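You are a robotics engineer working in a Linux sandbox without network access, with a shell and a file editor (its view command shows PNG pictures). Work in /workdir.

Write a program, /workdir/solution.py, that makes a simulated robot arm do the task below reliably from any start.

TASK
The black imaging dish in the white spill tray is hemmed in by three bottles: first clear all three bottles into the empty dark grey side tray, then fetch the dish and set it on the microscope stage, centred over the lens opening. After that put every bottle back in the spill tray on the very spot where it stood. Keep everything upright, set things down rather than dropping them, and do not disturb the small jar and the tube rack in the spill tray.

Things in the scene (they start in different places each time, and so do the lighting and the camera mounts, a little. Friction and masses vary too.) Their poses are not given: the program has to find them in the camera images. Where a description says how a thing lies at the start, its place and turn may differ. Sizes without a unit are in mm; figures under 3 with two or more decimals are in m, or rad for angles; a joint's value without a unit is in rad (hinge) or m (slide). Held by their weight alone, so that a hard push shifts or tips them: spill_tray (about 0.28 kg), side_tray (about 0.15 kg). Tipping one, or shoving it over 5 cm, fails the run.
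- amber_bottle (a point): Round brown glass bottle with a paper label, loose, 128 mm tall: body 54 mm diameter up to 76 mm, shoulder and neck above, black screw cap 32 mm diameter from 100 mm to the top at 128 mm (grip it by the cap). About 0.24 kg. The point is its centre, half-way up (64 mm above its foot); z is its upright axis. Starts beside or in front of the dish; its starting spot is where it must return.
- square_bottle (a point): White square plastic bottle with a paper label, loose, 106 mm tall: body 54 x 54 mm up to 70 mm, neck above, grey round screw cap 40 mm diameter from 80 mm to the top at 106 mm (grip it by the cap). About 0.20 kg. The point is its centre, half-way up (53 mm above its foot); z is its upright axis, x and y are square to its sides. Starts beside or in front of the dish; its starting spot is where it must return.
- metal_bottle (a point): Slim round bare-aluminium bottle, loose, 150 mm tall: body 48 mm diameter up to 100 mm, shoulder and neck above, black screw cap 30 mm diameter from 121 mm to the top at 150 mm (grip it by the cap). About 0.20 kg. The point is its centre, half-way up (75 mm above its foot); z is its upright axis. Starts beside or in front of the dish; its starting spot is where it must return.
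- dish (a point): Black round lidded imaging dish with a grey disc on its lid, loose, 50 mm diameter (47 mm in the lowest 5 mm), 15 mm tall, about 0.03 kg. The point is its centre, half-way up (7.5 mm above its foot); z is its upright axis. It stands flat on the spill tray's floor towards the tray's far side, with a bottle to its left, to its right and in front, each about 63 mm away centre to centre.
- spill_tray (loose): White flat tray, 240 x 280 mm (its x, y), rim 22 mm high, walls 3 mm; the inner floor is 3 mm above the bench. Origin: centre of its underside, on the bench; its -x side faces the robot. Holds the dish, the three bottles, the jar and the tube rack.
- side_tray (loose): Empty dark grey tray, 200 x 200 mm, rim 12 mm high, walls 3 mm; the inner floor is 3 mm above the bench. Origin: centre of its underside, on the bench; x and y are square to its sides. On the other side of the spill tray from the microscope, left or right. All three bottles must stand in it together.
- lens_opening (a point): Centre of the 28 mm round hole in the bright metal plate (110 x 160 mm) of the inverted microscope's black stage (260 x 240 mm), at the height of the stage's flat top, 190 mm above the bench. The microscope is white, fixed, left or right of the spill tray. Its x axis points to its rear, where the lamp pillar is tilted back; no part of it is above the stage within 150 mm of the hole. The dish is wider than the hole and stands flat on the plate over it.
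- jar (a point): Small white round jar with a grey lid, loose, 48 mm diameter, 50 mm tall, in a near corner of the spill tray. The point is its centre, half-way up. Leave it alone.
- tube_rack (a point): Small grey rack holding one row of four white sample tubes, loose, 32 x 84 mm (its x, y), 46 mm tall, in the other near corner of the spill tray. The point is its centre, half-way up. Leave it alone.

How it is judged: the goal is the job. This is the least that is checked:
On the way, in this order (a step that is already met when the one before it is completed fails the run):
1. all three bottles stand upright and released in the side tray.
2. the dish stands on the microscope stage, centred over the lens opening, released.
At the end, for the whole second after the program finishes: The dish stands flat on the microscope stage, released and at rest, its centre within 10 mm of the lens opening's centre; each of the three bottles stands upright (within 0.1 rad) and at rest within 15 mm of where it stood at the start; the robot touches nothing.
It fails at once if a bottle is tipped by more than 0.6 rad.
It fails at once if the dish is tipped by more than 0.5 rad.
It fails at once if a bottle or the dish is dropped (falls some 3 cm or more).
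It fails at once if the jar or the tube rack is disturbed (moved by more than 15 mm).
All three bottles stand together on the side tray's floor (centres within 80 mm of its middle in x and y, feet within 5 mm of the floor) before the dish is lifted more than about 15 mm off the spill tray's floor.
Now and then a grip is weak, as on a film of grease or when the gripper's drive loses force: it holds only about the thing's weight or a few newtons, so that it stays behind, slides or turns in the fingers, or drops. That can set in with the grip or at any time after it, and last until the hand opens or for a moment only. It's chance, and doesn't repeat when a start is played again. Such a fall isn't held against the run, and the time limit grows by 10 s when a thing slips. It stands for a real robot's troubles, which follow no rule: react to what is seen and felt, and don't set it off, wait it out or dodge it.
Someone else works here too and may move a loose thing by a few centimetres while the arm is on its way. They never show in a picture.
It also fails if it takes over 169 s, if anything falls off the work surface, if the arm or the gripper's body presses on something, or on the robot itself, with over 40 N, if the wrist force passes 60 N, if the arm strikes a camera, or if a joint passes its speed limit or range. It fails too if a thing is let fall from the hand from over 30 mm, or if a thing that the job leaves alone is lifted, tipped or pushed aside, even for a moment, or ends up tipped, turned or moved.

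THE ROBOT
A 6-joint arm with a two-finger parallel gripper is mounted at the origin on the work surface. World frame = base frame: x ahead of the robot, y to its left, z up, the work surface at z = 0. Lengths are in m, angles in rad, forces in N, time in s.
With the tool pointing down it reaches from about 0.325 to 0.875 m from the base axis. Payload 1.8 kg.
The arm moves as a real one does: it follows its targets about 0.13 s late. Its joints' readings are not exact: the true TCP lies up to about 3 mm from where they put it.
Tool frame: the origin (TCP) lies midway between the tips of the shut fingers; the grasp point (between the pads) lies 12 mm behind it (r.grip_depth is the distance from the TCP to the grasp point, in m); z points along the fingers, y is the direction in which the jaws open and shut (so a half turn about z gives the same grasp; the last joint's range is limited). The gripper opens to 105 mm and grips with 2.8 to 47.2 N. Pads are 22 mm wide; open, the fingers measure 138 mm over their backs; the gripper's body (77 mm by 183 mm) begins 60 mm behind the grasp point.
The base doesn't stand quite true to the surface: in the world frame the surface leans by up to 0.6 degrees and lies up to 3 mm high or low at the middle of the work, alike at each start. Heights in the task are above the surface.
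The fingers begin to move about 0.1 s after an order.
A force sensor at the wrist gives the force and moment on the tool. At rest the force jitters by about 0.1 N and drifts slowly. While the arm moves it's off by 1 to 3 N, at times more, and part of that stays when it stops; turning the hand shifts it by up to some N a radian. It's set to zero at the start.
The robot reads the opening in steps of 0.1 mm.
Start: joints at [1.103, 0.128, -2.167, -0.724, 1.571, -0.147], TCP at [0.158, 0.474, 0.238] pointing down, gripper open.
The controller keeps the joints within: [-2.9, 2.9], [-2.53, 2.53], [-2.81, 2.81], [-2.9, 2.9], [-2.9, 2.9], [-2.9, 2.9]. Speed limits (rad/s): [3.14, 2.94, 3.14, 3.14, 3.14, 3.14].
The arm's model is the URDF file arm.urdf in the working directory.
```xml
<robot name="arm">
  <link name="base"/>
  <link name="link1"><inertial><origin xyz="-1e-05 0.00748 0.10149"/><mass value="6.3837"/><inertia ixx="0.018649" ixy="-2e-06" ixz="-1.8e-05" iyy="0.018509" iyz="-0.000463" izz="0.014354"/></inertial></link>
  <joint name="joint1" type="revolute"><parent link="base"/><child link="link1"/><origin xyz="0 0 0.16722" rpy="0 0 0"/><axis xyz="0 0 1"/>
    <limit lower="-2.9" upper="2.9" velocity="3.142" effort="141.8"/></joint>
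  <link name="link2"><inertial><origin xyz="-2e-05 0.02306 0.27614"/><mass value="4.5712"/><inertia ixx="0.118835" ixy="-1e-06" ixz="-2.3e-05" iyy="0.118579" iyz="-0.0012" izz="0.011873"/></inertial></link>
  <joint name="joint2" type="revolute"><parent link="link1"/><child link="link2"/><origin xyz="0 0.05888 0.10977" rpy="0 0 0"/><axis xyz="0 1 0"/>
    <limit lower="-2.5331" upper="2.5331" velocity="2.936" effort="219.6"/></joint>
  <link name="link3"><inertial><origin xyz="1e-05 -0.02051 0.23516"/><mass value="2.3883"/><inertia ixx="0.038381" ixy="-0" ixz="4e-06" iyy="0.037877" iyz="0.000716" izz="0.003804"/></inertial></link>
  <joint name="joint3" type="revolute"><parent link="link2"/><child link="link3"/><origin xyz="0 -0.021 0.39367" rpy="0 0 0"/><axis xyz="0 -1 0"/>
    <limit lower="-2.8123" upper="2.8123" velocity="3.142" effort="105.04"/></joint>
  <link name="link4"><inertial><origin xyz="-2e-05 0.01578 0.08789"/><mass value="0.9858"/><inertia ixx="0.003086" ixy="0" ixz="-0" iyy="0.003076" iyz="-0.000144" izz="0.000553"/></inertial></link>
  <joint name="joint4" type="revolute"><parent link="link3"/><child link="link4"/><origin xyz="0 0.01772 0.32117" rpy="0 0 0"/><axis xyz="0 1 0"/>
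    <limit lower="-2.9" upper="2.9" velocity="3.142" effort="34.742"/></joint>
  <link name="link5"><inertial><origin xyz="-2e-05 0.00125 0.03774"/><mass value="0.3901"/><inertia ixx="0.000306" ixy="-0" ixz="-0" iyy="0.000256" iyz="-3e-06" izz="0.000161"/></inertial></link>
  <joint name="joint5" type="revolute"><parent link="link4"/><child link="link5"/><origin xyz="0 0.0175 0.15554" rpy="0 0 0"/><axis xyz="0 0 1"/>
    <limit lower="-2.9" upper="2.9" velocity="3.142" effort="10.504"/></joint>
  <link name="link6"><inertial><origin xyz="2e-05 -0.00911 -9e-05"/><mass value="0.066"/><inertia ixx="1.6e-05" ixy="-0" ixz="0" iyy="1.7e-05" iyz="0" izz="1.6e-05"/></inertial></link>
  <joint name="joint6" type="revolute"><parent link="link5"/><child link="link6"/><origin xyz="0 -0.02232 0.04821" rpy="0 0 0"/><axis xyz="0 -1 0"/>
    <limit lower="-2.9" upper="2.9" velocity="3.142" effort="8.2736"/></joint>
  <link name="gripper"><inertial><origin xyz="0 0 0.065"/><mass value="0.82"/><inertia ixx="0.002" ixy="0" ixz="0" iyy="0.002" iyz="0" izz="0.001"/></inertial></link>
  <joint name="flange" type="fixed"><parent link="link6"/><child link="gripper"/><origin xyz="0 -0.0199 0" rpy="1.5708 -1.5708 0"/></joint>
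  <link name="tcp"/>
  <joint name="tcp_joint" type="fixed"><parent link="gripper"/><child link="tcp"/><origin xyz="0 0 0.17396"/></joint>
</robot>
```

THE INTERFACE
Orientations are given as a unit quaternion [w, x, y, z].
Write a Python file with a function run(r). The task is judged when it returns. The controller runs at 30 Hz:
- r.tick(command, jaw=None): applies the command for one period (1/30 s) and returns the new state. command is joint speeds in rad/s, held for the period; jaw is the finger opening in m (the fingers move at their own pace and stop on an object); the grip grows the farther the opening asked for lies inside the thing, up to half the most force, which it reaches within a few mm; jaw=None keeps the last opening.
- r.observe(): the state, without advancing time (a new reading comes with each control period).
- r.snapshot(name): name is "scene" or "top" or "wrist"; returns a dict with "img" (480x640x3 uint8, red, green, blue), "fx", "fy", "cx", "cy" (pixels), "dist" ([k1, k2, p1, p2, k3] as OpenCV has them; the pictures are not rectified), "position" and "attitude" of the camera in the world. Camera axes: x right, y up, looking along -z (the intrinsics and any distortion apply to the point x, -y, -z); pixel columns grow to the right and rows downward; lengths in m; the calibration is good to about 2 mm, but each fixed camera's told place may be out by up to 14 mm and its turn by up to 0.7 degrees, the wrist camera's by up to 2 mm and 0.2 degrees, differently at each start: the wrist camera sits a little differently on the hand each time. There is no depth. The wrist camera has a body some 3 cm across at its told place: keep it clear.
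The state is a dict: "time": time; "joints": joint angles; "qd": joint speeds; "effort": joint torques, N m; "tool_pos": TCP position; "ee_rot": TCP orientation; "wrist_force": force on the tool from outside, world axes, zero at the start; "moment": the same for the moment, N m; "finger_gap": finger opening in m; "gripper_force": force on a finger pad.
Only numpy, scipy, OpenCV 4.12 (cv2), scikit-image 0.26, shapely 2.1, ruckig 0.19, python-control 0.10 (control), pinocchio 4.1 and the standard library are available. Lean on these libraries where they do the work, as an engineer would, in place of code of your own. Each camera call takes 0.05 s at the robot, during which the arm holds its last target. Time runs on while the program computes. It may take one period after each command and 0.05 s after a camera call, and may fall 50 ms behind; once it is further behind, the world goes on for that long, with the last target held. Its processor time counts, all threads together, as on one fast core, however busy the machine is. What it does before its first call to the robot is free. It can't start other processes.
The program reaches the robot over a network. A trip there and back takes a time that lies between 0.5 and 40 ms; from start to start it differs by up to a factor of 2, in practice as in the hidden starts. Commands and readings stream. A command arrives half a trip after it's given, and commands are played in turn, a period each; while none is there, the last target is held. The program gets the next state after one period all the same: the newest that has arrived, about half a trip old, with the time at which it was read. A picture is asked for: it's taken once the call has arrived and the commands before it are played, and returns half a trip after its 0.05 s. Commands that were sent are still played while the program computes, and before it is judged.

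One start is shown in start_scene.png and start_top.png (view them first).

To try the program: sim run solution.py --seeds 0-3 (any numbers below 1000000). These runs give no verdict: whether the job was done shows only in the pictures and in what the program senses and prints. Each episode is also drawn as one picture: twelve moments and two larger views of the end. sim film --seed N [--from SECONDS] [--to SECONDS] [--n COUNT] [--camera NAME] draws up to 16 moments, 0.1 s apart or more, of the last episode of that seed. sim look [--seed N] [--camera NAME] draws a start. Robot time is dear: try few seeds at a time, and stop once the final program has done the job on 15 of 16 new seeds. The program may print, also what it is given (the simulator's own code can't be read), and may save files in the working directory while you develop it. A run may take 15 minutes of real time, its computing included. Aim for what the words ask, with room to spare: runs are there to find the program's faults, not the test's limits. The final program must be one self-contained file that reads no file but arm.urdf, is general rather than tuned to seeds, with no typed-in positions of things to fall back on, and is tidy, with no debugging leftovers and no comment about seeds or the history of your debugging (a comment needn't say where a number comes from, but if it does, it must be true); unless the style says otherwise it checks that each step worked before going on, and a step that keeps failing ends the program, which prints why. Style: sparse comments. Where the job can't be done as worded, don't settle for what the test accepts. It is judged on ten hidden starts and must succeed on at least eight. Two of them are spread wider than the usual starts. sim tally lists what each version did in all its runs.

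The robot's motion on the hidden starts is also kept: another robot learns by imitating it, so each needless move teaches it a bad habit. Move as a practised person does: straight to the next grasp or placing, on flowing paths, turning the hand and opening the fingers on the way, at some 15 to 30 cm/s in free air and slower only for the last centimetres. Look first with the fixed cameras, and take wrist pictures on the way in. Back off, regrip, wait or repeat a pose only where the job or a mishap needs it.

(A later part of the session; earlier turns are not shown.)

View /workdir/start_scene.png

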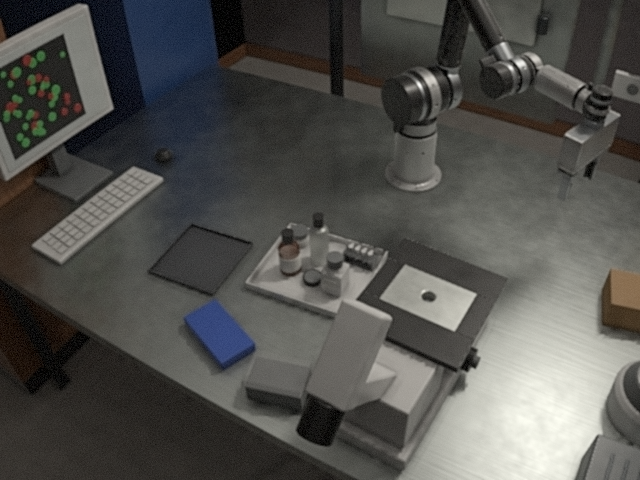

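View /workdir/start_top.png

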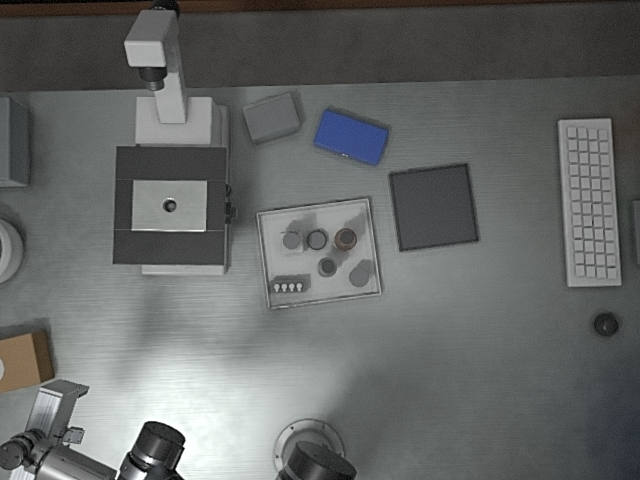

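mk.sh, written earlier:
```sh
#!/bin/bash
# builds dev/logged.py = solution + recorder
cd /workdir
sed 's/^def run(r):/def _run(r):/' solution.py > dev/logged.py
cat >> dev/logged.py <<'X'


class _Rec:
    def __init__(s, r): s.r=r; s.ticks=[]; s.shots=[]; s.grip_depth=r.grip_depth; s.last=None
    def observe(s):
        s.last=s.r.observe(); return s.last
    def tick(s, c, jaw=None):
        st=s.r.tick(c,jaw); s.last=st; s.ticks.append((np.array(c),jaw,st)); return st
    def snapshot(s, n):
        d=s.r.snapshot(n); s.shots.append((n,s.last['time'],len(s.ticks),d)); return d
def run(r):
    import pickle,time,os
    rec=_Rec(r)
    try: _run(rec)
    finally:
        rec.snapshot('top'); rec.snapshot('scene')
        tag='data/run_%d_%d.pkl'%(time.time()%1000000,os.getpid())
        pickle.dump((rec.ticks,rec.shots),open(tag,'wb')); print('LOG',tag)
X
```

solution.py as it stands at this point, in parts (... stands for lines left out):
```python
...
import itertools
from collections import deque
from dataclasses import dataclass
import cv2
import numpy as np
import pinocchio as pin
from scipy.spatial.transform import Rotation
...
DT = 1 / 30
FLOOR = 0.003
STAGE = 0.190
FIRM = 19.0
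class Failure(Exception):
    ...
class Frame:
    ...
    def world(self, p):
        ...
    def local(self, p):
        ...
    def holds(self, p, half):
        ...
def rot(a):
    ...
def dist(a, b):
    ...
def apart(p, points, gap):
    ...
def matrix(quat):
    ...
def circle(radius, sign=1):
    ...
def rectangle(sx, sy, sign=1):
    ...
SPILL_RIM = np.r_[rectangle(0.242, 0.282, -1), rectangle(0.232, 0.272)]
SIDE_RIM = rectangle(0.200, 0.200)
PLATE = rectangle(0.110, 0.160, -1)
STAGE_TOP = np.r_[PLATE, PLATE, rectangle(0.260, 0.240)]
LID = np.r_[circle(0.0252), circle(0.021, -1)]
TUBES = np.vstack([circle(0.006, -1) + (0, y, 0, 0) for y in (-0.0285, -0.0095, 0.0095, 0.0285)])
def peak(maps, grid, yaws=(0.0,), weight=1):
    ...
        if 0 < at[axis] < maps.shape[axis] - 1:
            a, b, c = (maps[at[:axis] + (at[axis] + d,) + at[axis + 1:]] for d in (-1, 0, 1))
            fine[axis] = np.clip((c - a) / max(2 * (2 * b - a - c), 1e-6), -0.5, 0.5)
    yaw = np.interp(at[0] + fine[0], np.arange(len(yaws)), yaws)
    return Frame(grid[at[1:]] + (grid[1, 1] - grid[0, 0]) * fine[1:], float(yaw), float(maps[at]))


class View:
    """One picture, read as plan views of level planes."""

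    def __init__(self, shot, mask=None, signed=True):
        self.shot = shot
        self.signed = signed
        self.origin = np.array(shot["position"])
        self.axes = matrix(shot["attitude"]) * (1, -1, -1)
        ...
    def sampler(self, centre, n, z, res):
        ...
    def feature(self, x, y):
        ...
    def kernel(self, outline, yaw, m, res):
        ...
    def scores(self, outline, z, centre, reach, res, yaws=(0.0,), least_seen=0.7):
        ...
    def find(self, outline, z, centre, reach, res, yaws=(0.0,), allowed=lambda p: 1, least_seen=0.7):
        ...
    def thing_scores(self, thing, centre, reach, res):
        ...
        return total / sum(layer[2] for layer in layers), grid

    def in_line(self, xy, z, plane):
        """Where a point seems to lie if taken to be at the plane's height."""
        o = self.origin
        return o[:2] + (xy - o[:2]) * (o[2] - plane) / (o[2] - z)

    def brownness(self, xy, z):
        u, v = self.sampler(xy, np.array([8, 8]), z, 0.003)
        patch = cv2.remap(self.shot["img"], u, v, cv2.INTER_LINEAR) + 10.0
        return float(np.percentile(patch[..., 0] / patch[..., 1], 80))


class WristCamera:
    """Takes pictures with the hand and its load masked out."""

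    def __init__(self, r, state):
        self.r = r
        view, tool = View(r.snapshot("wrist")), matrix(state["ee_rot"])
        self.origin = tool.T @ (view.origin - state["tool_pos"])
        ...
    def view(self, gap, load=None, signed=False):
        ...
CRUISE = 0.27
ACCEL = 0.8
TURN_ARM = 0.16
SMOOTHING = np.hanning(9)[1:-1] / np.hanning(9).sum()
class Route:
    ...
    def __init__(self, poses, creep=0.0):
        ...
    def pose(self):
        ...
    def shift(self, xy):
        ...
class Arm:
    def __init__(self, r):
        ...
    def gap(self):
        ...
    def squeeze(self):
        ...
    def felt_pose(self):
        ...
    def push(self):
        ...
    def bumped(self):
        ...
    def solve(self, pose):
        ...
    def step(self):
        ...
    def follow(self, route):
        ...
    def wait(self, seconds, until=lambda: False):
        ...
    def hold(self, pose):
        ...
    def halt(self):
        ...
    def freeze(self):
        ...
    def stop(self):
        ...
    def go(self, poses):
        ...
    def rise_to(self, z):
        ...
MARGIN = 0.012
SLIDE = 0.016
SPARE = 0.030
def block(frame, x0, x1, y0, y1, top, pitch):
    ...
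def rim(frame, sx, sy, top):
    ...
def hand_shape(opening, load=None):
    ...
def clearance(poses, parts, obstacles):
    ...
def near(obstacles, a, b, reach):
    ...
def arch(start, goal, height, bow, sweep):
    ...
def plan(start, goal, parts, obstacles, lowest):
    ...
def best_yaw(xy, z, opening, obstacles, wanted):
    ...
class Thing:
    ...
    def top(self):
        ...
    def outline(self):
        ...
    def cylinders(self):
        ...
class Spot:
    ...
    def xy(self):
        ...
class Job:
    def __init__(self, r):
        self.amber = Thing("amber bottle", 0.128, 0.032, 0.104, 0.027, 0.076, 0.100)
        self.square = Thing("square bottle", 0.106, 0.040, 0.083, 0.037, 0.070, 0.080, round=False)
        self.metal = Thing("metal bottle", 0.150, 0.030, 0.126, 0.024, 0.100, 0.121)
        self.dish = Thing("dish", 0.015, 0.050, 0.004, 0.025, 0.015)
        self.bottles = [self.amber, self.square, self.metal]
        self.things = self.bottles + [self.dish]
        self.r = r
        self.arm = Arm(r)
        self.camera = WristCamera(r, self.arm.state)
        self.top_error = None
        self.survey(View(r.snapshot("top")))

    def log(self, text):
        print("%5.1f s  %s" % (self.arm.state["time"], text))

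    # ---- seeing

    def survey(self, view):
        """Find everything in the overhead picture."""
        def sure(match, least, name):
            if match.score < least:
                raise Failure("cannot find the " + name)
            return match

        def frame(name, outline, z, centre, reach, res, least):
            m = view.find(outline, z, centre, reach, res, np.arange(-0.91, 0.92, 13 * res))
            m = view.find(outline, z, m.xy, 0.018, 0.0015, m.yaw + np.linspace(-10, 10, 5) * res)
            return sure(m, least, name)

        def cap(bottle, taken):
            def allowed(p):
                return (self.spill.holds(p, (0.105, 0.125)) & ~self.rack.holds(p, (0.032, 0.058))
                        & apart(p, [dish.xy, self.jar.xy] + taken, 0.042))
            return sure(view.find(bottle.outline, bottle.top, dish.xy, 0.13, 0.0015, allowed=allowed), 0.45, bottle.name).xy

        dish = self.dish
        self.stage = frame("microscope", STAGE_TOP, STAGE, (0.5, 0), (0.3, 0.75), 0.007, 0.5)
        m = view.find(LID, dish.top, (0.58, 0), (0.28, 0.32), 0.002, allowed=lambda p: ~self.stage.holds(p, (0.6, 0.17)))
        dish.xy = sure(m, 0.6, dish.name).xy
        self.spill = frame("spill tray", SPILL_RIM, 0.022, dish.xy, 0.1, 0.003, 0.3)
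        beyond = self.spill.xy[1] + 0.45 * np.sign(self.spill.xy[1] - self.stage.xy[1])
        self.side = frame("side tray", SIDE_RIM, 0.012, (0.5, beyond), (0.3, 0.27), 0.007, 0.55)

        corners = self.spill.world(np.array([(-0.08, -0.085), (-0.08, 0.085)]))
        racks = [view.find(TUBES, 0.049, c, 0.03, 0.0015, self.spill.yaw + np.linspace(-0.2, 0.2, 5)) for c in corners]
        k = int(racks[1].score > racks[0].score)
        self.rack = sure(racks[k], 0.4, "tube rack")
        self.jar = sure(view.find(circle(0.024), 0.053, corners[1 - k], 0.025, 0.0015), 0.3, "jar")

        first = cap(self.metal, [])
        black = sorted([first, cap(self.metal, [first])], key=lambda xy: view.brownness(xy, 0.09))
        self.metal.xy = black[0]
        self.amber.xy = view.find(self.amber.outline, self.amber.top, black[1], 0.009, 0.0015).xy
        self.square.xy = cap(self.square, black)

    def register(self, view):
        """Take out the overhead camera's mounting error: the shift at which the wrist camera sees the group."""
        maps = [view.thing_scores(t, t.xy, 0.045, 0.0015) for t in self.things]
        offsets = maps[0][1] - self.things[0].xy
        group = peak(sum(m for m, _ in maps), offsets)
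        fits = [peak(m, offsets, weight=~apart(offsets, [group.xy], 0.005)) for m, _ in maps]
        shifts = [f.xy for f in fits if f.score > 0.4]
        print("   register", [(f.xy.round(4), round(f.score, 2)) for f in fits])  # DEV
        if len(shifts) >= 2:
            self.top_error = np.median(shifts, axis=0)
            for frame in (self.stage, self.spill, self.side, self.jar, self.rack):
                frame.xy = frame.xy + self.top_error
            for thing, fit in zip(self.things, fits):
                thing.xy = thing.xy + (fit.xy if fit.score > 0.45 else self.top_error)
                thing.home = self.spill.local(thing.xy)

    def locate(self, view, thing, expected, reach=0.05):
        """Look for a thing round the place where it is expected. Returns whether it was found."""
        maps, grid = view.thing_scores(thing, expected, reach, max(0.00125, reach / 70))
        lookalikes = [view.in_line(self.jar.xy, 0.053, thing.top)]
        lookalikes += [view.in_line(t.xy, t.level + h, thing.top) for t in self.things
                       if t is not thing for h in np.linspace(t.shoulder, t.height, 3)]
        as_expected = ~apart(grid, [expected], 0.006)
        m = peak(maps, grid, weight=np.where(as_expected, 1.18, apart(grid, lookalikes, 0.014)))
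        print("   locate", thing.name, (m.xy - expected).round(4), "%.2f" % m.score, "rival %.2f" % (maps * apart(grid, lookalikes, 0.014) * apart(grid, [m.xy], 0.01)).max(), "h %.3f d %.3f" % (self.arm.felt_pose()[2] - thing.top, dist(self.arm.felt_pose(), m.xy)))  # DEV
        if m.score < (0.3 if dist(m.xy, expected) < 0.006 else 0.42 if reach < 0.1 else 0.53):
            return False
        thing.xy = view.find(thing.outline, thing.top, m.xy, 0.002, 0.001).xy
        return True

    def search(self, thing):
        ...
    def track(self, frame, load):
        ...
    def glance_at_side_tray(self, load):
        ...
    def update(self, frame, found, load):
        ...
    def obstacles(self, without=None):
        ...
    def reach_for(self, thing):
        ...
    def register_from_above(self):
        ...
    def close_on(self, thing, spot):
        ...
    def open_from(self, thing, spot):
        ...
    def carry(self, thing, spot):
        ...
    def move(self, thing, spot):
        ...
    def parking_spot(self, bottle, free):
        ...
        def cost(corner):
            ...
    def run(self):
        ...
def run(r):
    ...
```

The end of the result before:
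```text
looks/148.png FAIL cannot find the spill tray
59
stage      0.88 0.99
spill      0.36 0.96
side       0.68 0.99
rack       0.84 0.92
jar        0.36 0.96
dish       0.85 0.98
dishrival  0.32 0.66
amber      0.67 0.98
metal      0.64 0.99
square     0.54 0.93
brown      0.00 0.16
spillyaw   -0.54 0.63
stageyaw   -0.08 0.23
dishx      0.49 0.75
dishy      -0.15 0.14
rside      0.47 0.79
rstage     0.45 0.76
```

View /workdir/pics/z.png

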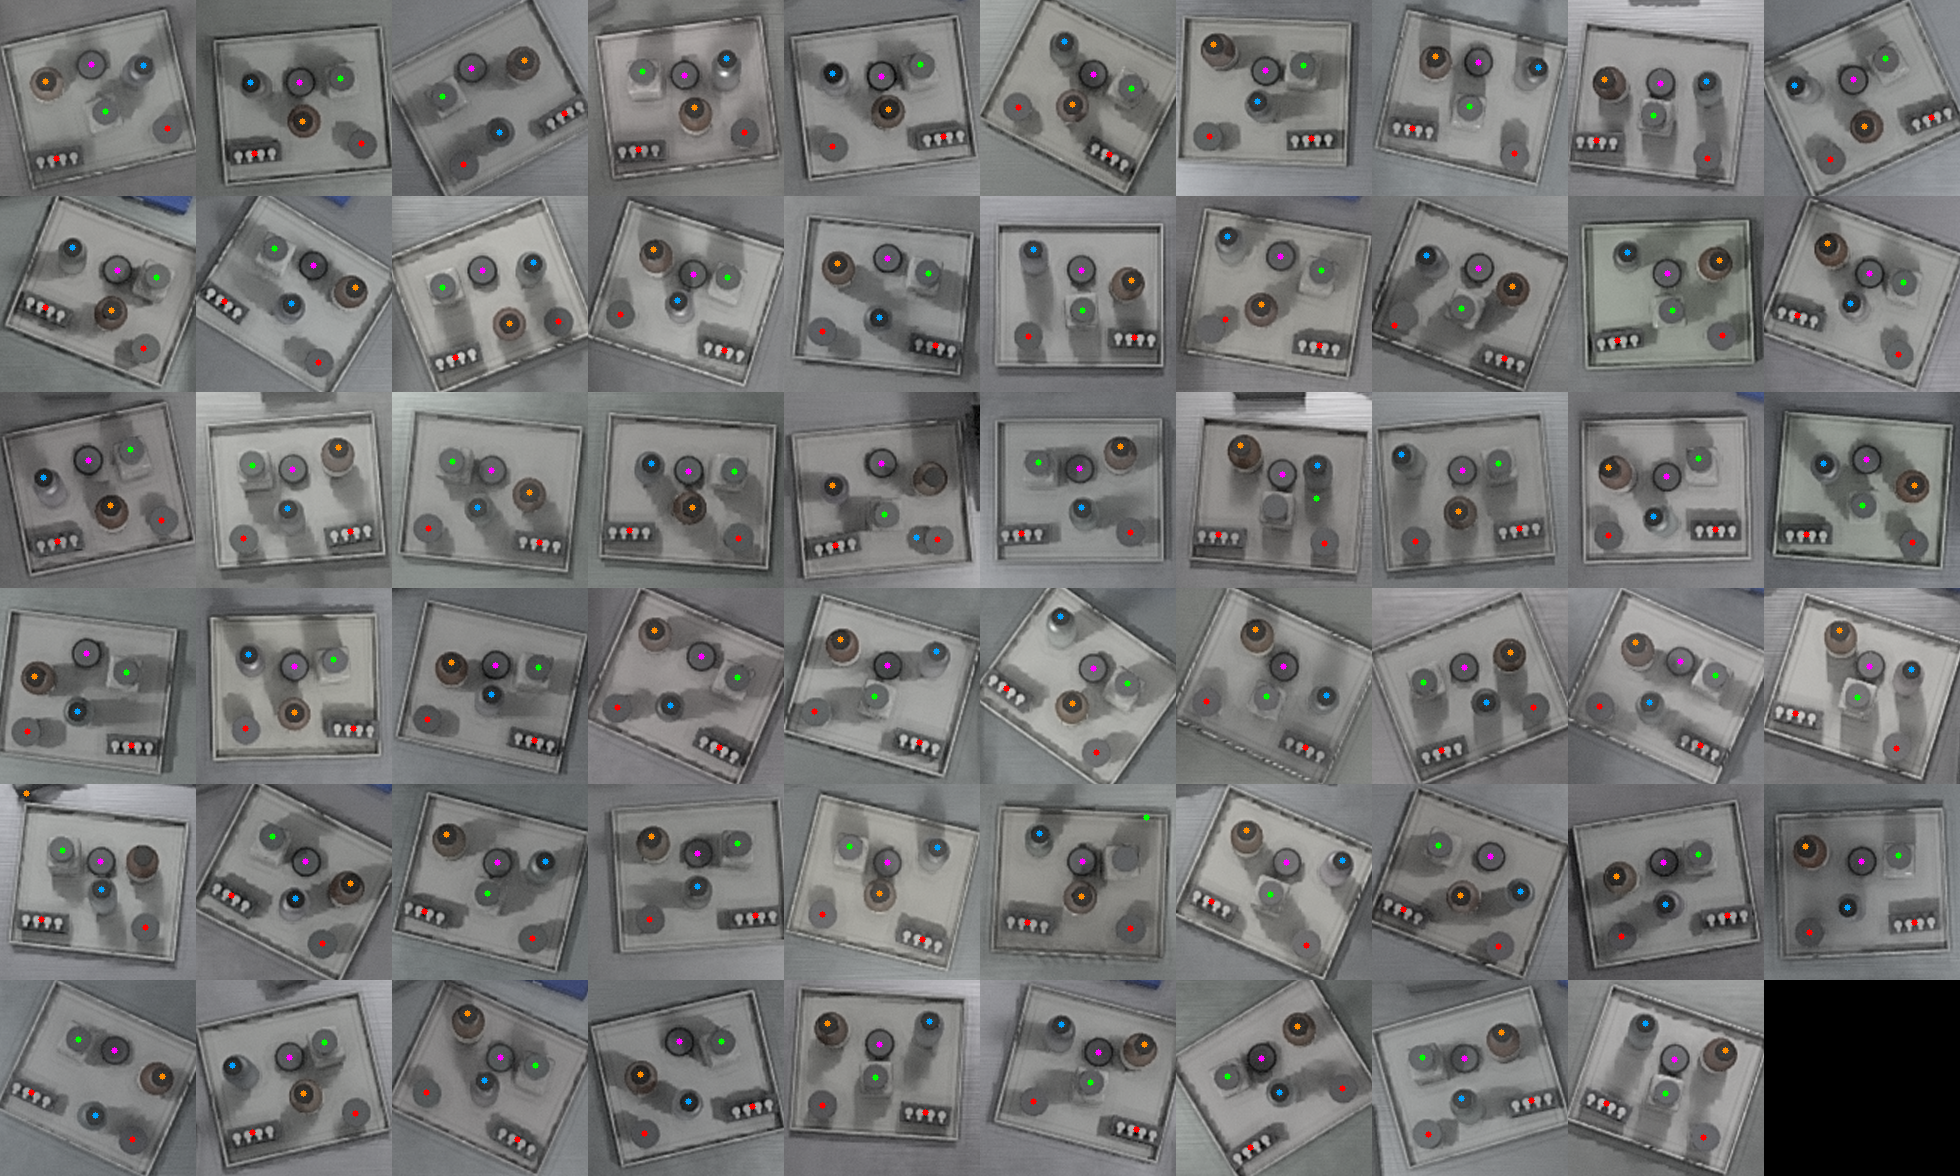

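```bash
cd /workdir; cat > dev/mkset.py <<'E'
import sys,pickle,glob
sys.path.insert(0,'.')
from solution import *
snaps=[pickle.load(open(f,'rb')) for f in sorted(glob.glob('data/snap_*.pkl'))]
nom=dict(snaps[0]['top']);nom['position']=np.mean([d['top']['position'] for d in snaps],0);q=np.mean([d['top']['attitude'] for d in snaps],0);nom['attitude']=q/np.linalg.norm(q)
out={}
for f in sorted(glob.glob('looks/*.png')):
    d=dict(nom,img=np.ascontiguousarray(cv2.imread(f)[...,::-1]));v=View(d)
    m=v.find(STAGE_TOP,STAGE,(0.5,0),(.3,.75),.007,np.arange(-.5,.51,.09));best=[]
    for dz in np.arange(-.045,.046,.015):
        e=dict(d,position=nom['position']+(0,0,dz));w=View(e);c=w.origin[:2]+(m.xy-w.origin[:2])*(w.origin[2]-STAGE)/(v.origin[2]-STAGE)
        best.append((w.find(STAGE_TOP,STAGE,c,.012,.0015,m.yaw+np.linspace(-.06,.06,7)).score,dz))
    d['position']=nom['position']+(0,0,max(best)[1]);out[f[6:9]]=d
for i,d in enumerate(snaps): out['s%d'%i]=d['top']
for f in sorted(glob.glob('data/run_2195*.pkl')+glob.glob('data/run_2196*.pkl')): out['r'+f[-8:-4]]=[d for n,t,k,d in pickle.load(open(f,'rb'))[1] if n=='top'][0]
pickle.dump((out,snaps[0]),open('data/set.pk','wb'))
ims=[cv2.resize(np.clip(out[k]['img'][100:330,200:440]*1.4,0,255).astype(np.uint8),None,fx=2.6,fy=2.6,interpolation=cv2.INTER_CUBIC) for k in('148','124','126','140','145','117')]
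cv2.imwrite('pics/z.png',np.vstack([np.hstack(ims[:3]),np.hstack(ims[3:])])[...,::-1])
E
python dev/mkset.py; cat > dev/t_rim.py <<'E'
import sys,pickle
sys.path.insert(0,'.')
from solution import *
D,_=pickle.load(open('data/set.pk','rb'));bad={}
for k,d in D.items():
    v=View(d);u=View(d,signed=False)
    st=v.find(STAGE_TOP,STAGE,(0.5,0),(.3,.75),.007,np.arange(-.5,.51,.09))
    dish=v.find(LID,.018,(0.58,0),(.28,.32),.002,allowed=lambda p:~st.holds(p,(.6,.17)))
    yaws=np.arange(-.91,.92,.039);line=''
    for name,(w,o,res) in {'ridge':(v,SPILL_RIM,.003),'uns':(u,rectangle(.237,.277),.003),'uns2':(u,SPILL_RIM,.003)}.items():
        maps,g=w.scores(o,.022,dish.xy,.1,res,yaws);m=peak(maps,g,yaws)
        riv=(maps*((abs(yaws-m.yaw)>.1)[:,None,None]|apart(g,[m.xy],.02)[None])).max()
        f=v.find(SPILL_RIM,.022,m.xy,.018,.0015,m.yaw+np.linspace(-.03,.03,5))
        r=max((v.find(TUBES,.049,c,.03,.0015,f.yaw+np.linspace(-.2,.2,5)) for c in f.world(np.array([(-.08,-.085),(-.08,.085)]))),key=lambda a:a.score)
        bad.setdefault(name,[]).append((m.score,riv/m.score,f.score,*abs(f.local(r.xy)),r.yaw-f.yaw,*f.local(dish.xy)))
        if f.score<.5 or riv/m.score>.9: print(k,name,np.round(bad[name][-1],3))
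np.set_printoptions(suppress=True,precision=3)
for n,a in bad.items(): print(n);print(np.percentile(a,[0,5,50,95,100],axis=0))
E
python dev/t_rim.py
```

View /workdir/pics/z.png

```text
100 ridge [ 0.48   0.96   0.803  0.08   0.089 -0.069  0.058  0.001]
101 ridge [ 0.267  0.891  0.393  0.083  0.069  0.013  0.026 -0.012]
101 uns [ 0.822  0.722  0.381  0.083  0.069  0.012  0.026 -0.012]
101 uns2 [ 0.794  0.624  0.382  0.083  0.069  0.013  0.026 -0.012]
102 uns [0.784 0.9   0.72  0.079 0.091 0.063 0.059 0.005]
106 ridge [0.381 0.953 0.462 0.067 0.064 0.075 0.045 0.017]
108 ridge [0.331 0.902 0.4   0.088 0.105 0.078 0.023 0.013]
108 uns [ 0.804  0.69   0.373  0.079  0.084  0.088  0.033 -0.007]
108 uns2 [ 0.759  0.689  0.39   0.079  0.084  0.086  0.033 -0.007]
109 ridge [ 0.507  0.917  0.802  0.076  0.09  -0.08   0.034  0.002]
110 ridge [ 0.248  0.98   0.361  0.056  0.073 -0.042  0.047 -0.012]
110 uns [ 0.754  0.74   0.346  0.056  0.073 -0.043  0.047 -0.013]
110 uns2 [ 0.709  0.749  0.341  0.056  0.073 -0.039  0.047 -0.012]
111 ridge [ 0.499  0.983  0.839  0.076  0.092 -0.07   0.057 -0.001]
112 uns [ 0.753  0.962  0.802  0.076  0.091 -0.082  0.042 -0.002]
113 uns [ 0.728  0.928  0.87   0.076  0.089  0.06   0.035 -0.   ]
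114 uns [ 0.852  0.907  0.899  0.078  0.093 -0.088  0.061 -0.002]
124 ridge [0.228 0.957 0.359 0.081 0.088 0.11  0.045 0.   ]
124 uns [0.663 0.768 0.37  0.055 0.088 0.108 0.07  0.   ]
124 uns2 [0.638 0.768 0.367 0.054 0.088 0.105 0.071 0.   ]
126 ridge [ 0.332  0.96   0.4    0.089  0.083  0.032  0.027 -0.011]
126 uns [0.772 0.682 0.407 0.088 0.104 0.02  0.027 0.01 ]
126 uns2 [0.72  0.751 0.411 0.088 0.104 0.021 0.027 0.009]
127 ridge [0.369 0.949 0.622 0.072 0.074 0.031 0.034 0.012]
130 ridge [0.395 0.845 0.434 0.088 0.062 0.069 0.051 0.027]
130 uns [0.731 0.967 0.416 0.088 0.062 0.071 0.051 0.027]
130 uns2 [0.645 0.831 0.45  0.089 0.086 0.064 0.051 0.003]
131 ridge [ 0.507  0.931  0.826  0.074  0.093 -0.051  0.034  0.001]
137 ridge [ 0.529  0.905  0.833  0.08   0.085 -0.099  0.034 -0.   ]
143 ridge [ 0.273  0.925  0.36   0.067  0.106  0.011  0.048 -0.02 ]
143 uns [ 0.767  0.727  0.356  0.066  0.106  0.012  0.048 -0.02 ]
143 uns2 [ 0.71   0.738  0.358  0.066  0.107  0.011  0.048 -0.02 ]
144 ridge [ 0.32   0.954  0.509  0.079  0.084 -0.088  0.033  0.002]
144 uns [ 0.734  0.738  0.459  0.079  0.095 -0.092  0.033 -0.009]
147 ridge [ 0.348  0.983  0.488  0.08   0.084 -0.096  0.051 -0.016]
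147 uns2 [ 0.738  0.714  0.482  0.08   0.084 -0.098  0.051 -0.016]
148 ridge [ 0.225  0.927  0.287  0.076  0.091 -0.001  0.033  0.003]
148 uns [ 0.776  0.747  0.295  0.076  0.092 -0.003  0.033  0.004]
148 uns2 [ 0.726  0.775  0.279  0.076  0.092 -0.007  0.032  0.004]
149 ridge [ 0.389  0.91   0.72   0.072  0.092 -0.034  0.035 -0.001]
150 ridge [ 0.403  0.929  0.769  0.07   0.083  0.044  0.036 -0.   ]
151 ridge [ 0.615  0.993  0.888  0.072  0.092  0.013  0.053 -0.003]
151 uns [ 0.774  0.918  0.885  0.072  0.092  0.014  0.053 -0.004]
152 ridge [ 0.423  0.948  0.819  0.078  0.083 -0.026  0.035 -0.001]
153 ridge [ 0.505  0.908  0.745  0.082  0.084 -0.084  0.038  0.   ]
155 ridge [ 0.408  0.897  0.426  0.056  0.073 -0.059  0.058  0.01 ]
156 ridge [ 0.276  0.983  0.364  0.062  0.109 -0.003  0.048 -0.02 ]
156 uns [ 0.803  0.682  0.354  0.063  0.108  0.005  0.048 -0.019]
156 uns2 [ 0.72   0.718  0.37   0.063  0.108  0.004  0.048 -0.019]
157 ridge [0.317 0.909 0.479 0.078 0.091 0.021 0.039 0.001]
157 uns [0.775 0.755 0.481 0.078 0.091 0.022 0.039 0.   ]
157 uns2 [0.68  0.8   0.484 0.078 0.091 0.021 0.039 0.001]
159 ridge [ 0.469  0.944  0.758  0.075  0.083 -0.084  0.033  0.   ]
s5 ridge [0.445 0.927 0.743 0.073 0.09  0.008 0.044 0.001]
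s6 uns [0.665 0.932 0.884 0.07  0.088 0.094 0.038 0.002]
s10 ridge [ 0.523  0.93   0.911  0.075  0.09  -0.015  0.035  0.002]
s10 uns [ 0.811  0.921  0.905  0.075  0.09  -0.016  0.035  0.002]
s13 ridge [0.415 0.994 0.795 0.075 0.088 0.055 0.035 0.   ]
s14 ridge [0.506 0.93  0.885 0.081 0.093 0.052 0.034 0.001]
s15 ridge [ 0.292  0.961  0.561  0.079  0.09  -0.059  0.035 -0.001]
s17 ridge [0.458 0.909 0.777 0.07  0.089 0.089 0.036 0.003]
s19 ridge [ 0.443  0.964  0.762  0.07   0.088 -0.022  0.056  0.013]
r1530 ridge [ 0.448  0.977  0.869  0.074  0.089 -0.017  0.033 -0.002]
r1525 ridge [ 0.34   0.909  0.664  0.08   0.091 -0.062  0.047  0.002]
r3843 ridge [ 0.312  0.923  0.653  0.076  0.092 -0.067  0.048 -0.001]
r4573 uns [ 0.752  0.916  0.859  0.081  0.087 -0.077  0.036 -0.001]
ridge
[[ 0.225  0.581  0.287  0.056  0.062 -0.106  0.022 -0.02 ]
 [ 0.274  0.641  0.374  0.067  0.073 -0.088  0.032 -0.011]
 [ 0.486  0.849  0.823  0.076  0.088 -0.016  0.036 -0.   ]
 [ 0.686  0.982  0.937  0.082  0.093  0.09   0.058  0.011]
 [ 0.723  0.994  0.956  0.089  0.109  0.11   0.064  0.027]]
uns
[[ 0.663  0.66   0.295  0.055  0.062 -0.103  0.023 -0.02 ]
 [ 0.71   0.679  0.371  0.07   0.077 -0.091  0.032 -0.011]
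 [ 0.804  0.783  0.813  0.076  0.088 -0.016  0.036 -0.   ]
 [ 0.89   0.92   0.942  0.082  0.094  0.09   0.06   0.009]
 [ 0.922  0.967  0.955  0.088  0.108  0.108  0.07   0.027]]
uns2
[[ 0.598  0.616  0.279  0.054  0.069 -0.105  0.023 -0.02 ]
 [ 0.639  0.66   0.374  0.067  0.082 -0.091  0.032 -0.011]
 [ 0.739  0.744  0.818  0.076  0.088 -0.013  0.036 -0.   ]
 [ 0.819  0.858  0.937  0.082  0.094  0.09   0.06   0.004]
 [ 0.858  0.898  0.949  0.089  0.108  0.107  0.071  0.013]]
```

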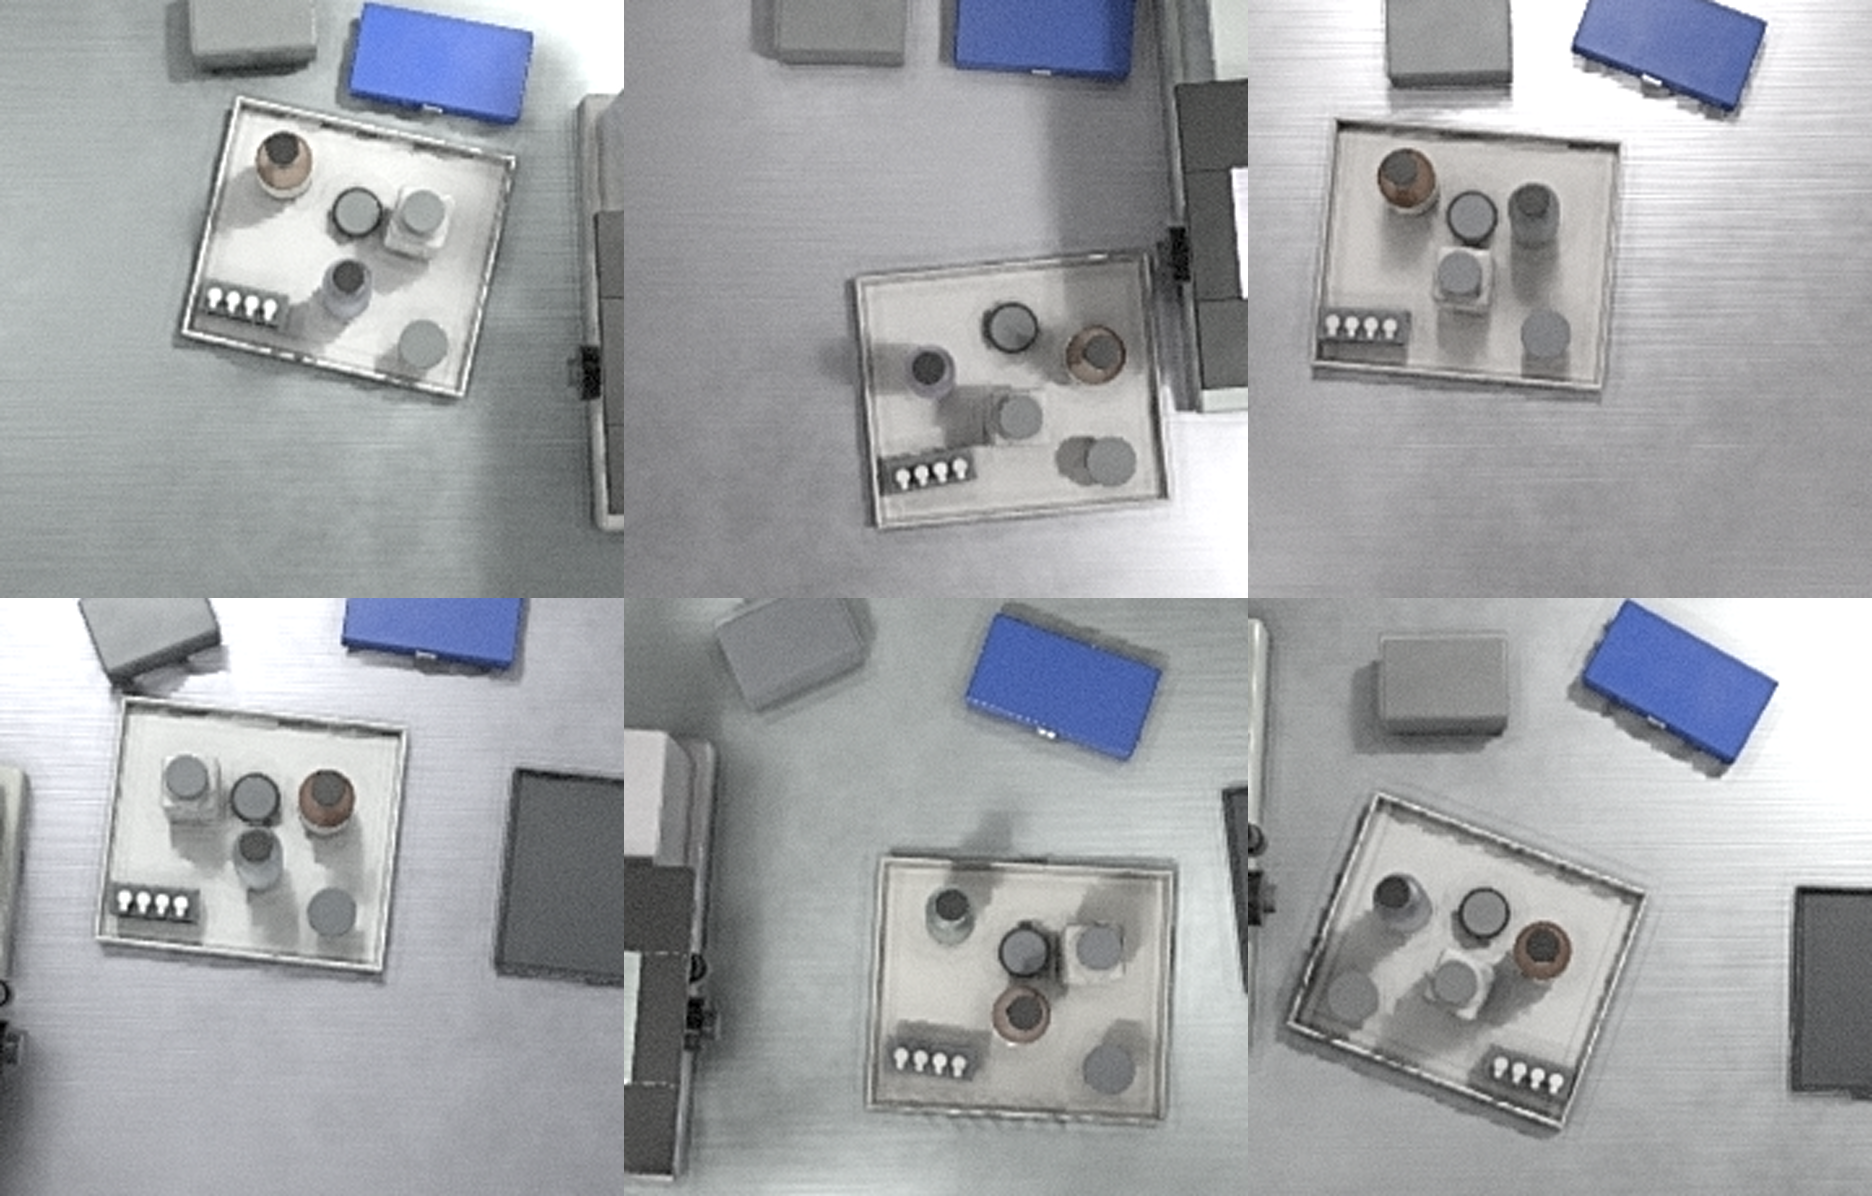

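```bash
cd /workdir; python - <<'E'
s=open('solution.py').read()
def rep(a,b):
    global s
    assert s.count(a)>=1,a
    s=s.replace(a,b)
old=s[s.index("    def brownness("):s.index("class WristCamera")]
rep(old,'''    def brownness(self, centre, reach, z, res):
        """Map of how much redder than their surroundings bottle-sized patches are, from 0 to 1."""
        u, v = self.sampler(centre, np.full(2, int(np.ceil(reach / res))), z, res)
        plan = cv2.remap(self.shot["img"], u, v, cv2.INTER_LINEAR).astype(np.float32) + 10
        red = cv2.blur(np.log(plan[..., 0] / plan[..., 1]), (int(0.05 / res) | 1,) * 2)
        red -= np.median(red)
        return np.clip(red / max(red.max(), 0.01), 0, 1)


''')
old=s[s.index("    def survey("):s.index("    def register(")]
rep(old,'''    def survey(self, shot):
        """Find everything in the overhead picture."""
        view, dish = View(shot), self.dish
        turns = np.arange(-0.91, 0.92, 0.04)

        def refine(outline, z, rough):
            return view.find(outline, z, rough.xy, 0.015, 0.0015, rough.yaw + np.linspace(-0.05, 0.05, 5))

        rough = view.find(STAGE_TOP, STAGE, (0.5, 0), (0.3, 0.75), 0.007, turns[::2])
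        self.stage = sure(refine(STAGE_TOP, STAGE, rough), 0.5, "microscope")
        m = view.find(LID, dish.top, (0.58, 0), (0.28, 0.32), 0.002, allowed=lambda p: ~self.stage.holds(p, (0.6, 0.17)))
        dish.xy = sure(m, 0.6, dish.name).xy

        # The rim is so thin that the error in the camera's told height matters.
        rough = View(shot, signed=False).find(SPILL_RIM, 0.022, dish.xy, 0.1, 0.003, turns)
        sure(rough, 0.4, "spill tray")
        self.spill = max((refine(SPILL_RIM, 0.022 + dz, rough) for dz in (-0.02, 0, 0.02)), key=lambda f: f.score)
        beyond = self.spill.xy[1] + 0.45 * np.sign(self.spill.xy[1] - self.stage.xy[1])
        rough = view.find(SIDE_RIM, 0.012, (0.5, beyond), (0.3, 0.27), 0.007, turns[::2])
        self.side = sure(refine(SIDE_RIM, 0.012, rough), 0.5, "side tray")

        corners = self.spill.world(np.array([(-0.078, -0.088), (-0.078, 0.088)]))
        racks = [view.find(TUBES, 0.049, c, 0.025, 0.0015, self.spill.yaw + np.linspace(-0.2, 0.2, 5)) for c in corners]
        k = int(racks[1].score > racks[0].score)
        self.rack = sure(racks[k], 0.4, "tube rack")
        self.jar = view.find(circle(0.024), 0.053, corners[1 - k], 0.014, 0.0015)
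        self.find_bottles(view)

    def find_bottles(self, view):
        """Share the places left, right and in front of the dish out among the bottles, for the best fit."""
        centre, reach, res = self.dish.xy, 0.12, 0.0015
        brown = view.brownness(centre, reach, 0.09, res)
        fits = []
        for bottle in self.bottles:
            maps, grid = view.thing_scores(bottle, centre, reach, res)
            maps = maps + 0.25 * brown * (1 if bottle is self.amber else -1)
            x, y = np.moveaxis((grid - centre) @ rot(self.spill.yaw), -1, 0)
            free = (apart(grid, [centre, self.jar.xy], 0.046) & ~apart(grid, [centre], reach)
                    & self.spill.holds(grid, (0.1, 0.12)) & ~self.rack.holds(grid, (0.036, 0.062)))
            fits.append([peak(maps, grid, weight=free & sector) for sector in (y > abs(x), -y > abs(x), -x > abs(y))])
        choices = ([row[k] for row, k in zip(fits, order)] for order in itertools.permutations(range(3)))
        best = max(choices, key=lambda found: sum(f.score for f in found))
        self.dev = fits, best  # DEV
        for bottle, fit in zip(self.bottles, best):
            bottle.xy = sure(fit, 0.25, bottle.name).xy

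''')
rep('self.survey(View(r.snapshot("top")))','self.survey(r.snapshot("top"))')
rep('''class View:
''','''def sure(match, least, name):
    if match.score < least:
        raise Failure("cannot find the " + name)
    return match


class View:
''')
rep('''        if m.score < (0.3 if dist(m.xy, expected) < 0.006 else 0.42 if reach < 0.1 else 0.53):
''','''        elsewhere = 0.6 if thing is self.dish else 0.42 if reach < 0.1 else 0.53
        if m.score < (0.3 if dist(m.xy, expected) < 0.006 else elsewhere):
''')
open('solution.py','w').write(s)
s=open('dev/mk.sh').read().replace("j.survey(v0)","j.survey(v0.shot)");open('dev/mk.sh','w').write(s)
E
cat > dev/t_set.py <<'E'
import sys,pickle,time
sys.path.insert(0,'.')
from solution import *
D,snap=pickle.load(open('data/set.pk','rb'))
class R:
    def __init__(s,top): s.shot={'wrist':snap['wrist'],'top':top}
    def observe(s): return snap['state']
    def snapshot(s,n): return s.shot[n]
def proj(v,P):
    c=(np.asarray(P)-v.origin)@v.axes; return c[:2]/c[2]*v.shot['fx']+(v.shot['cx'],v.shot['cy'])
ims=[];rows=[]
keys=[k for k in D if not(len(sys.argv)>1 and not(k.isdigit() and int(k)>=int(sys.argv[1])))]
for k in keys:
    d=D[k];t=time.process_time()
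    try: j=Job(R(d))
    except Failure as e: print(k,'FAIL',e);continue
    t=time.process_time()-t;v=View(d);fits,best=j.dev
    tot=sorted(sum(r[i].score for r,i in zip(fits,o)) for o in itertools.permutations(range(3)))
    rows.append([t,j.spill.score,j.jar.score,*[f.score for f in best],tot[-1]-tot[-2],*abs(j.spill.local(j.rack.xy)),*abs(j.spill.local(j.jar.xy)),min(dist(b.xy,j.dish.xy) for b in j.bottles),max(dist(b.xy,j.dish.xy) for b in j.bottles)])
    if rows[-1][6]<.15 or min(rows[-1][3:6])<.45: print(k,np.round(rows[-1],2))
    im=cv2.resize(d['img'],None,fx=1.5,fy=1.5,interpolation=cv2.INTER_CUBIC)
    for t,col in zip(j.things,[(255,140,0),(0,255,0),(0,160,255),(255,0,255)]): cv2.circle(im,tuple((proj(v,np.r_[t.xy,t.top])*1.5).round().astype(int)),3,col,-1)
    for fr in(j.jar,j.rack): cv2.circle(im,tuple((proj(v,np.r_[fr.xy,.05])*1.5).round().astype(int)),3,(255,0,0),-1)
    c=(proj(v,np.r_[j.spill.xy,0])*1.5).astype(int);ims.append(im[c[1]-85:c[1]+85,c[0]-89:c[0]+89])
a=np.array(rows);print(len(a))
for n,lo,hi in zip('time spill jar amber square metal margin rackx racky jarx jary near far'.split(),a.min(0),a.max(0)):print('%-7s %.3f %.3f'%(n,lo,hi))
while len(ims)%11: ims.append(0*ims[0])
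cv2.imwrite('pics/z.png',np.vstack([np.hstack(ims[i:i+11]) for i in range(0,len(ims),11)])[...,::-1])
E
python dev/t_set.py
```

View /workdir/pics/z.png

```text
126 [0.83 0.5  0.65 0.86 0.66 0.8  0.1  0.08 0.08 0.08 0.09 0.06 0.07]
r1525 [0.9  0.67 0.74 0.98 0.86 0.54 0.15 0.08 0.09 0.08 0.09 0.07 0.1 ]
88
time    0.747 1.030
spill   0.502 0.955
jar     0.353 0.963
amber   0.665 1.221
square  0.572 0.935
metal   0.538 0.957
margin  0.102 0.661
rackx   0.062 0.084
racky   0.075 0.094
jarx    0.062 0.094
jary    0.074 0.097
near    0.056 0.086
far     0.064 0.119
```

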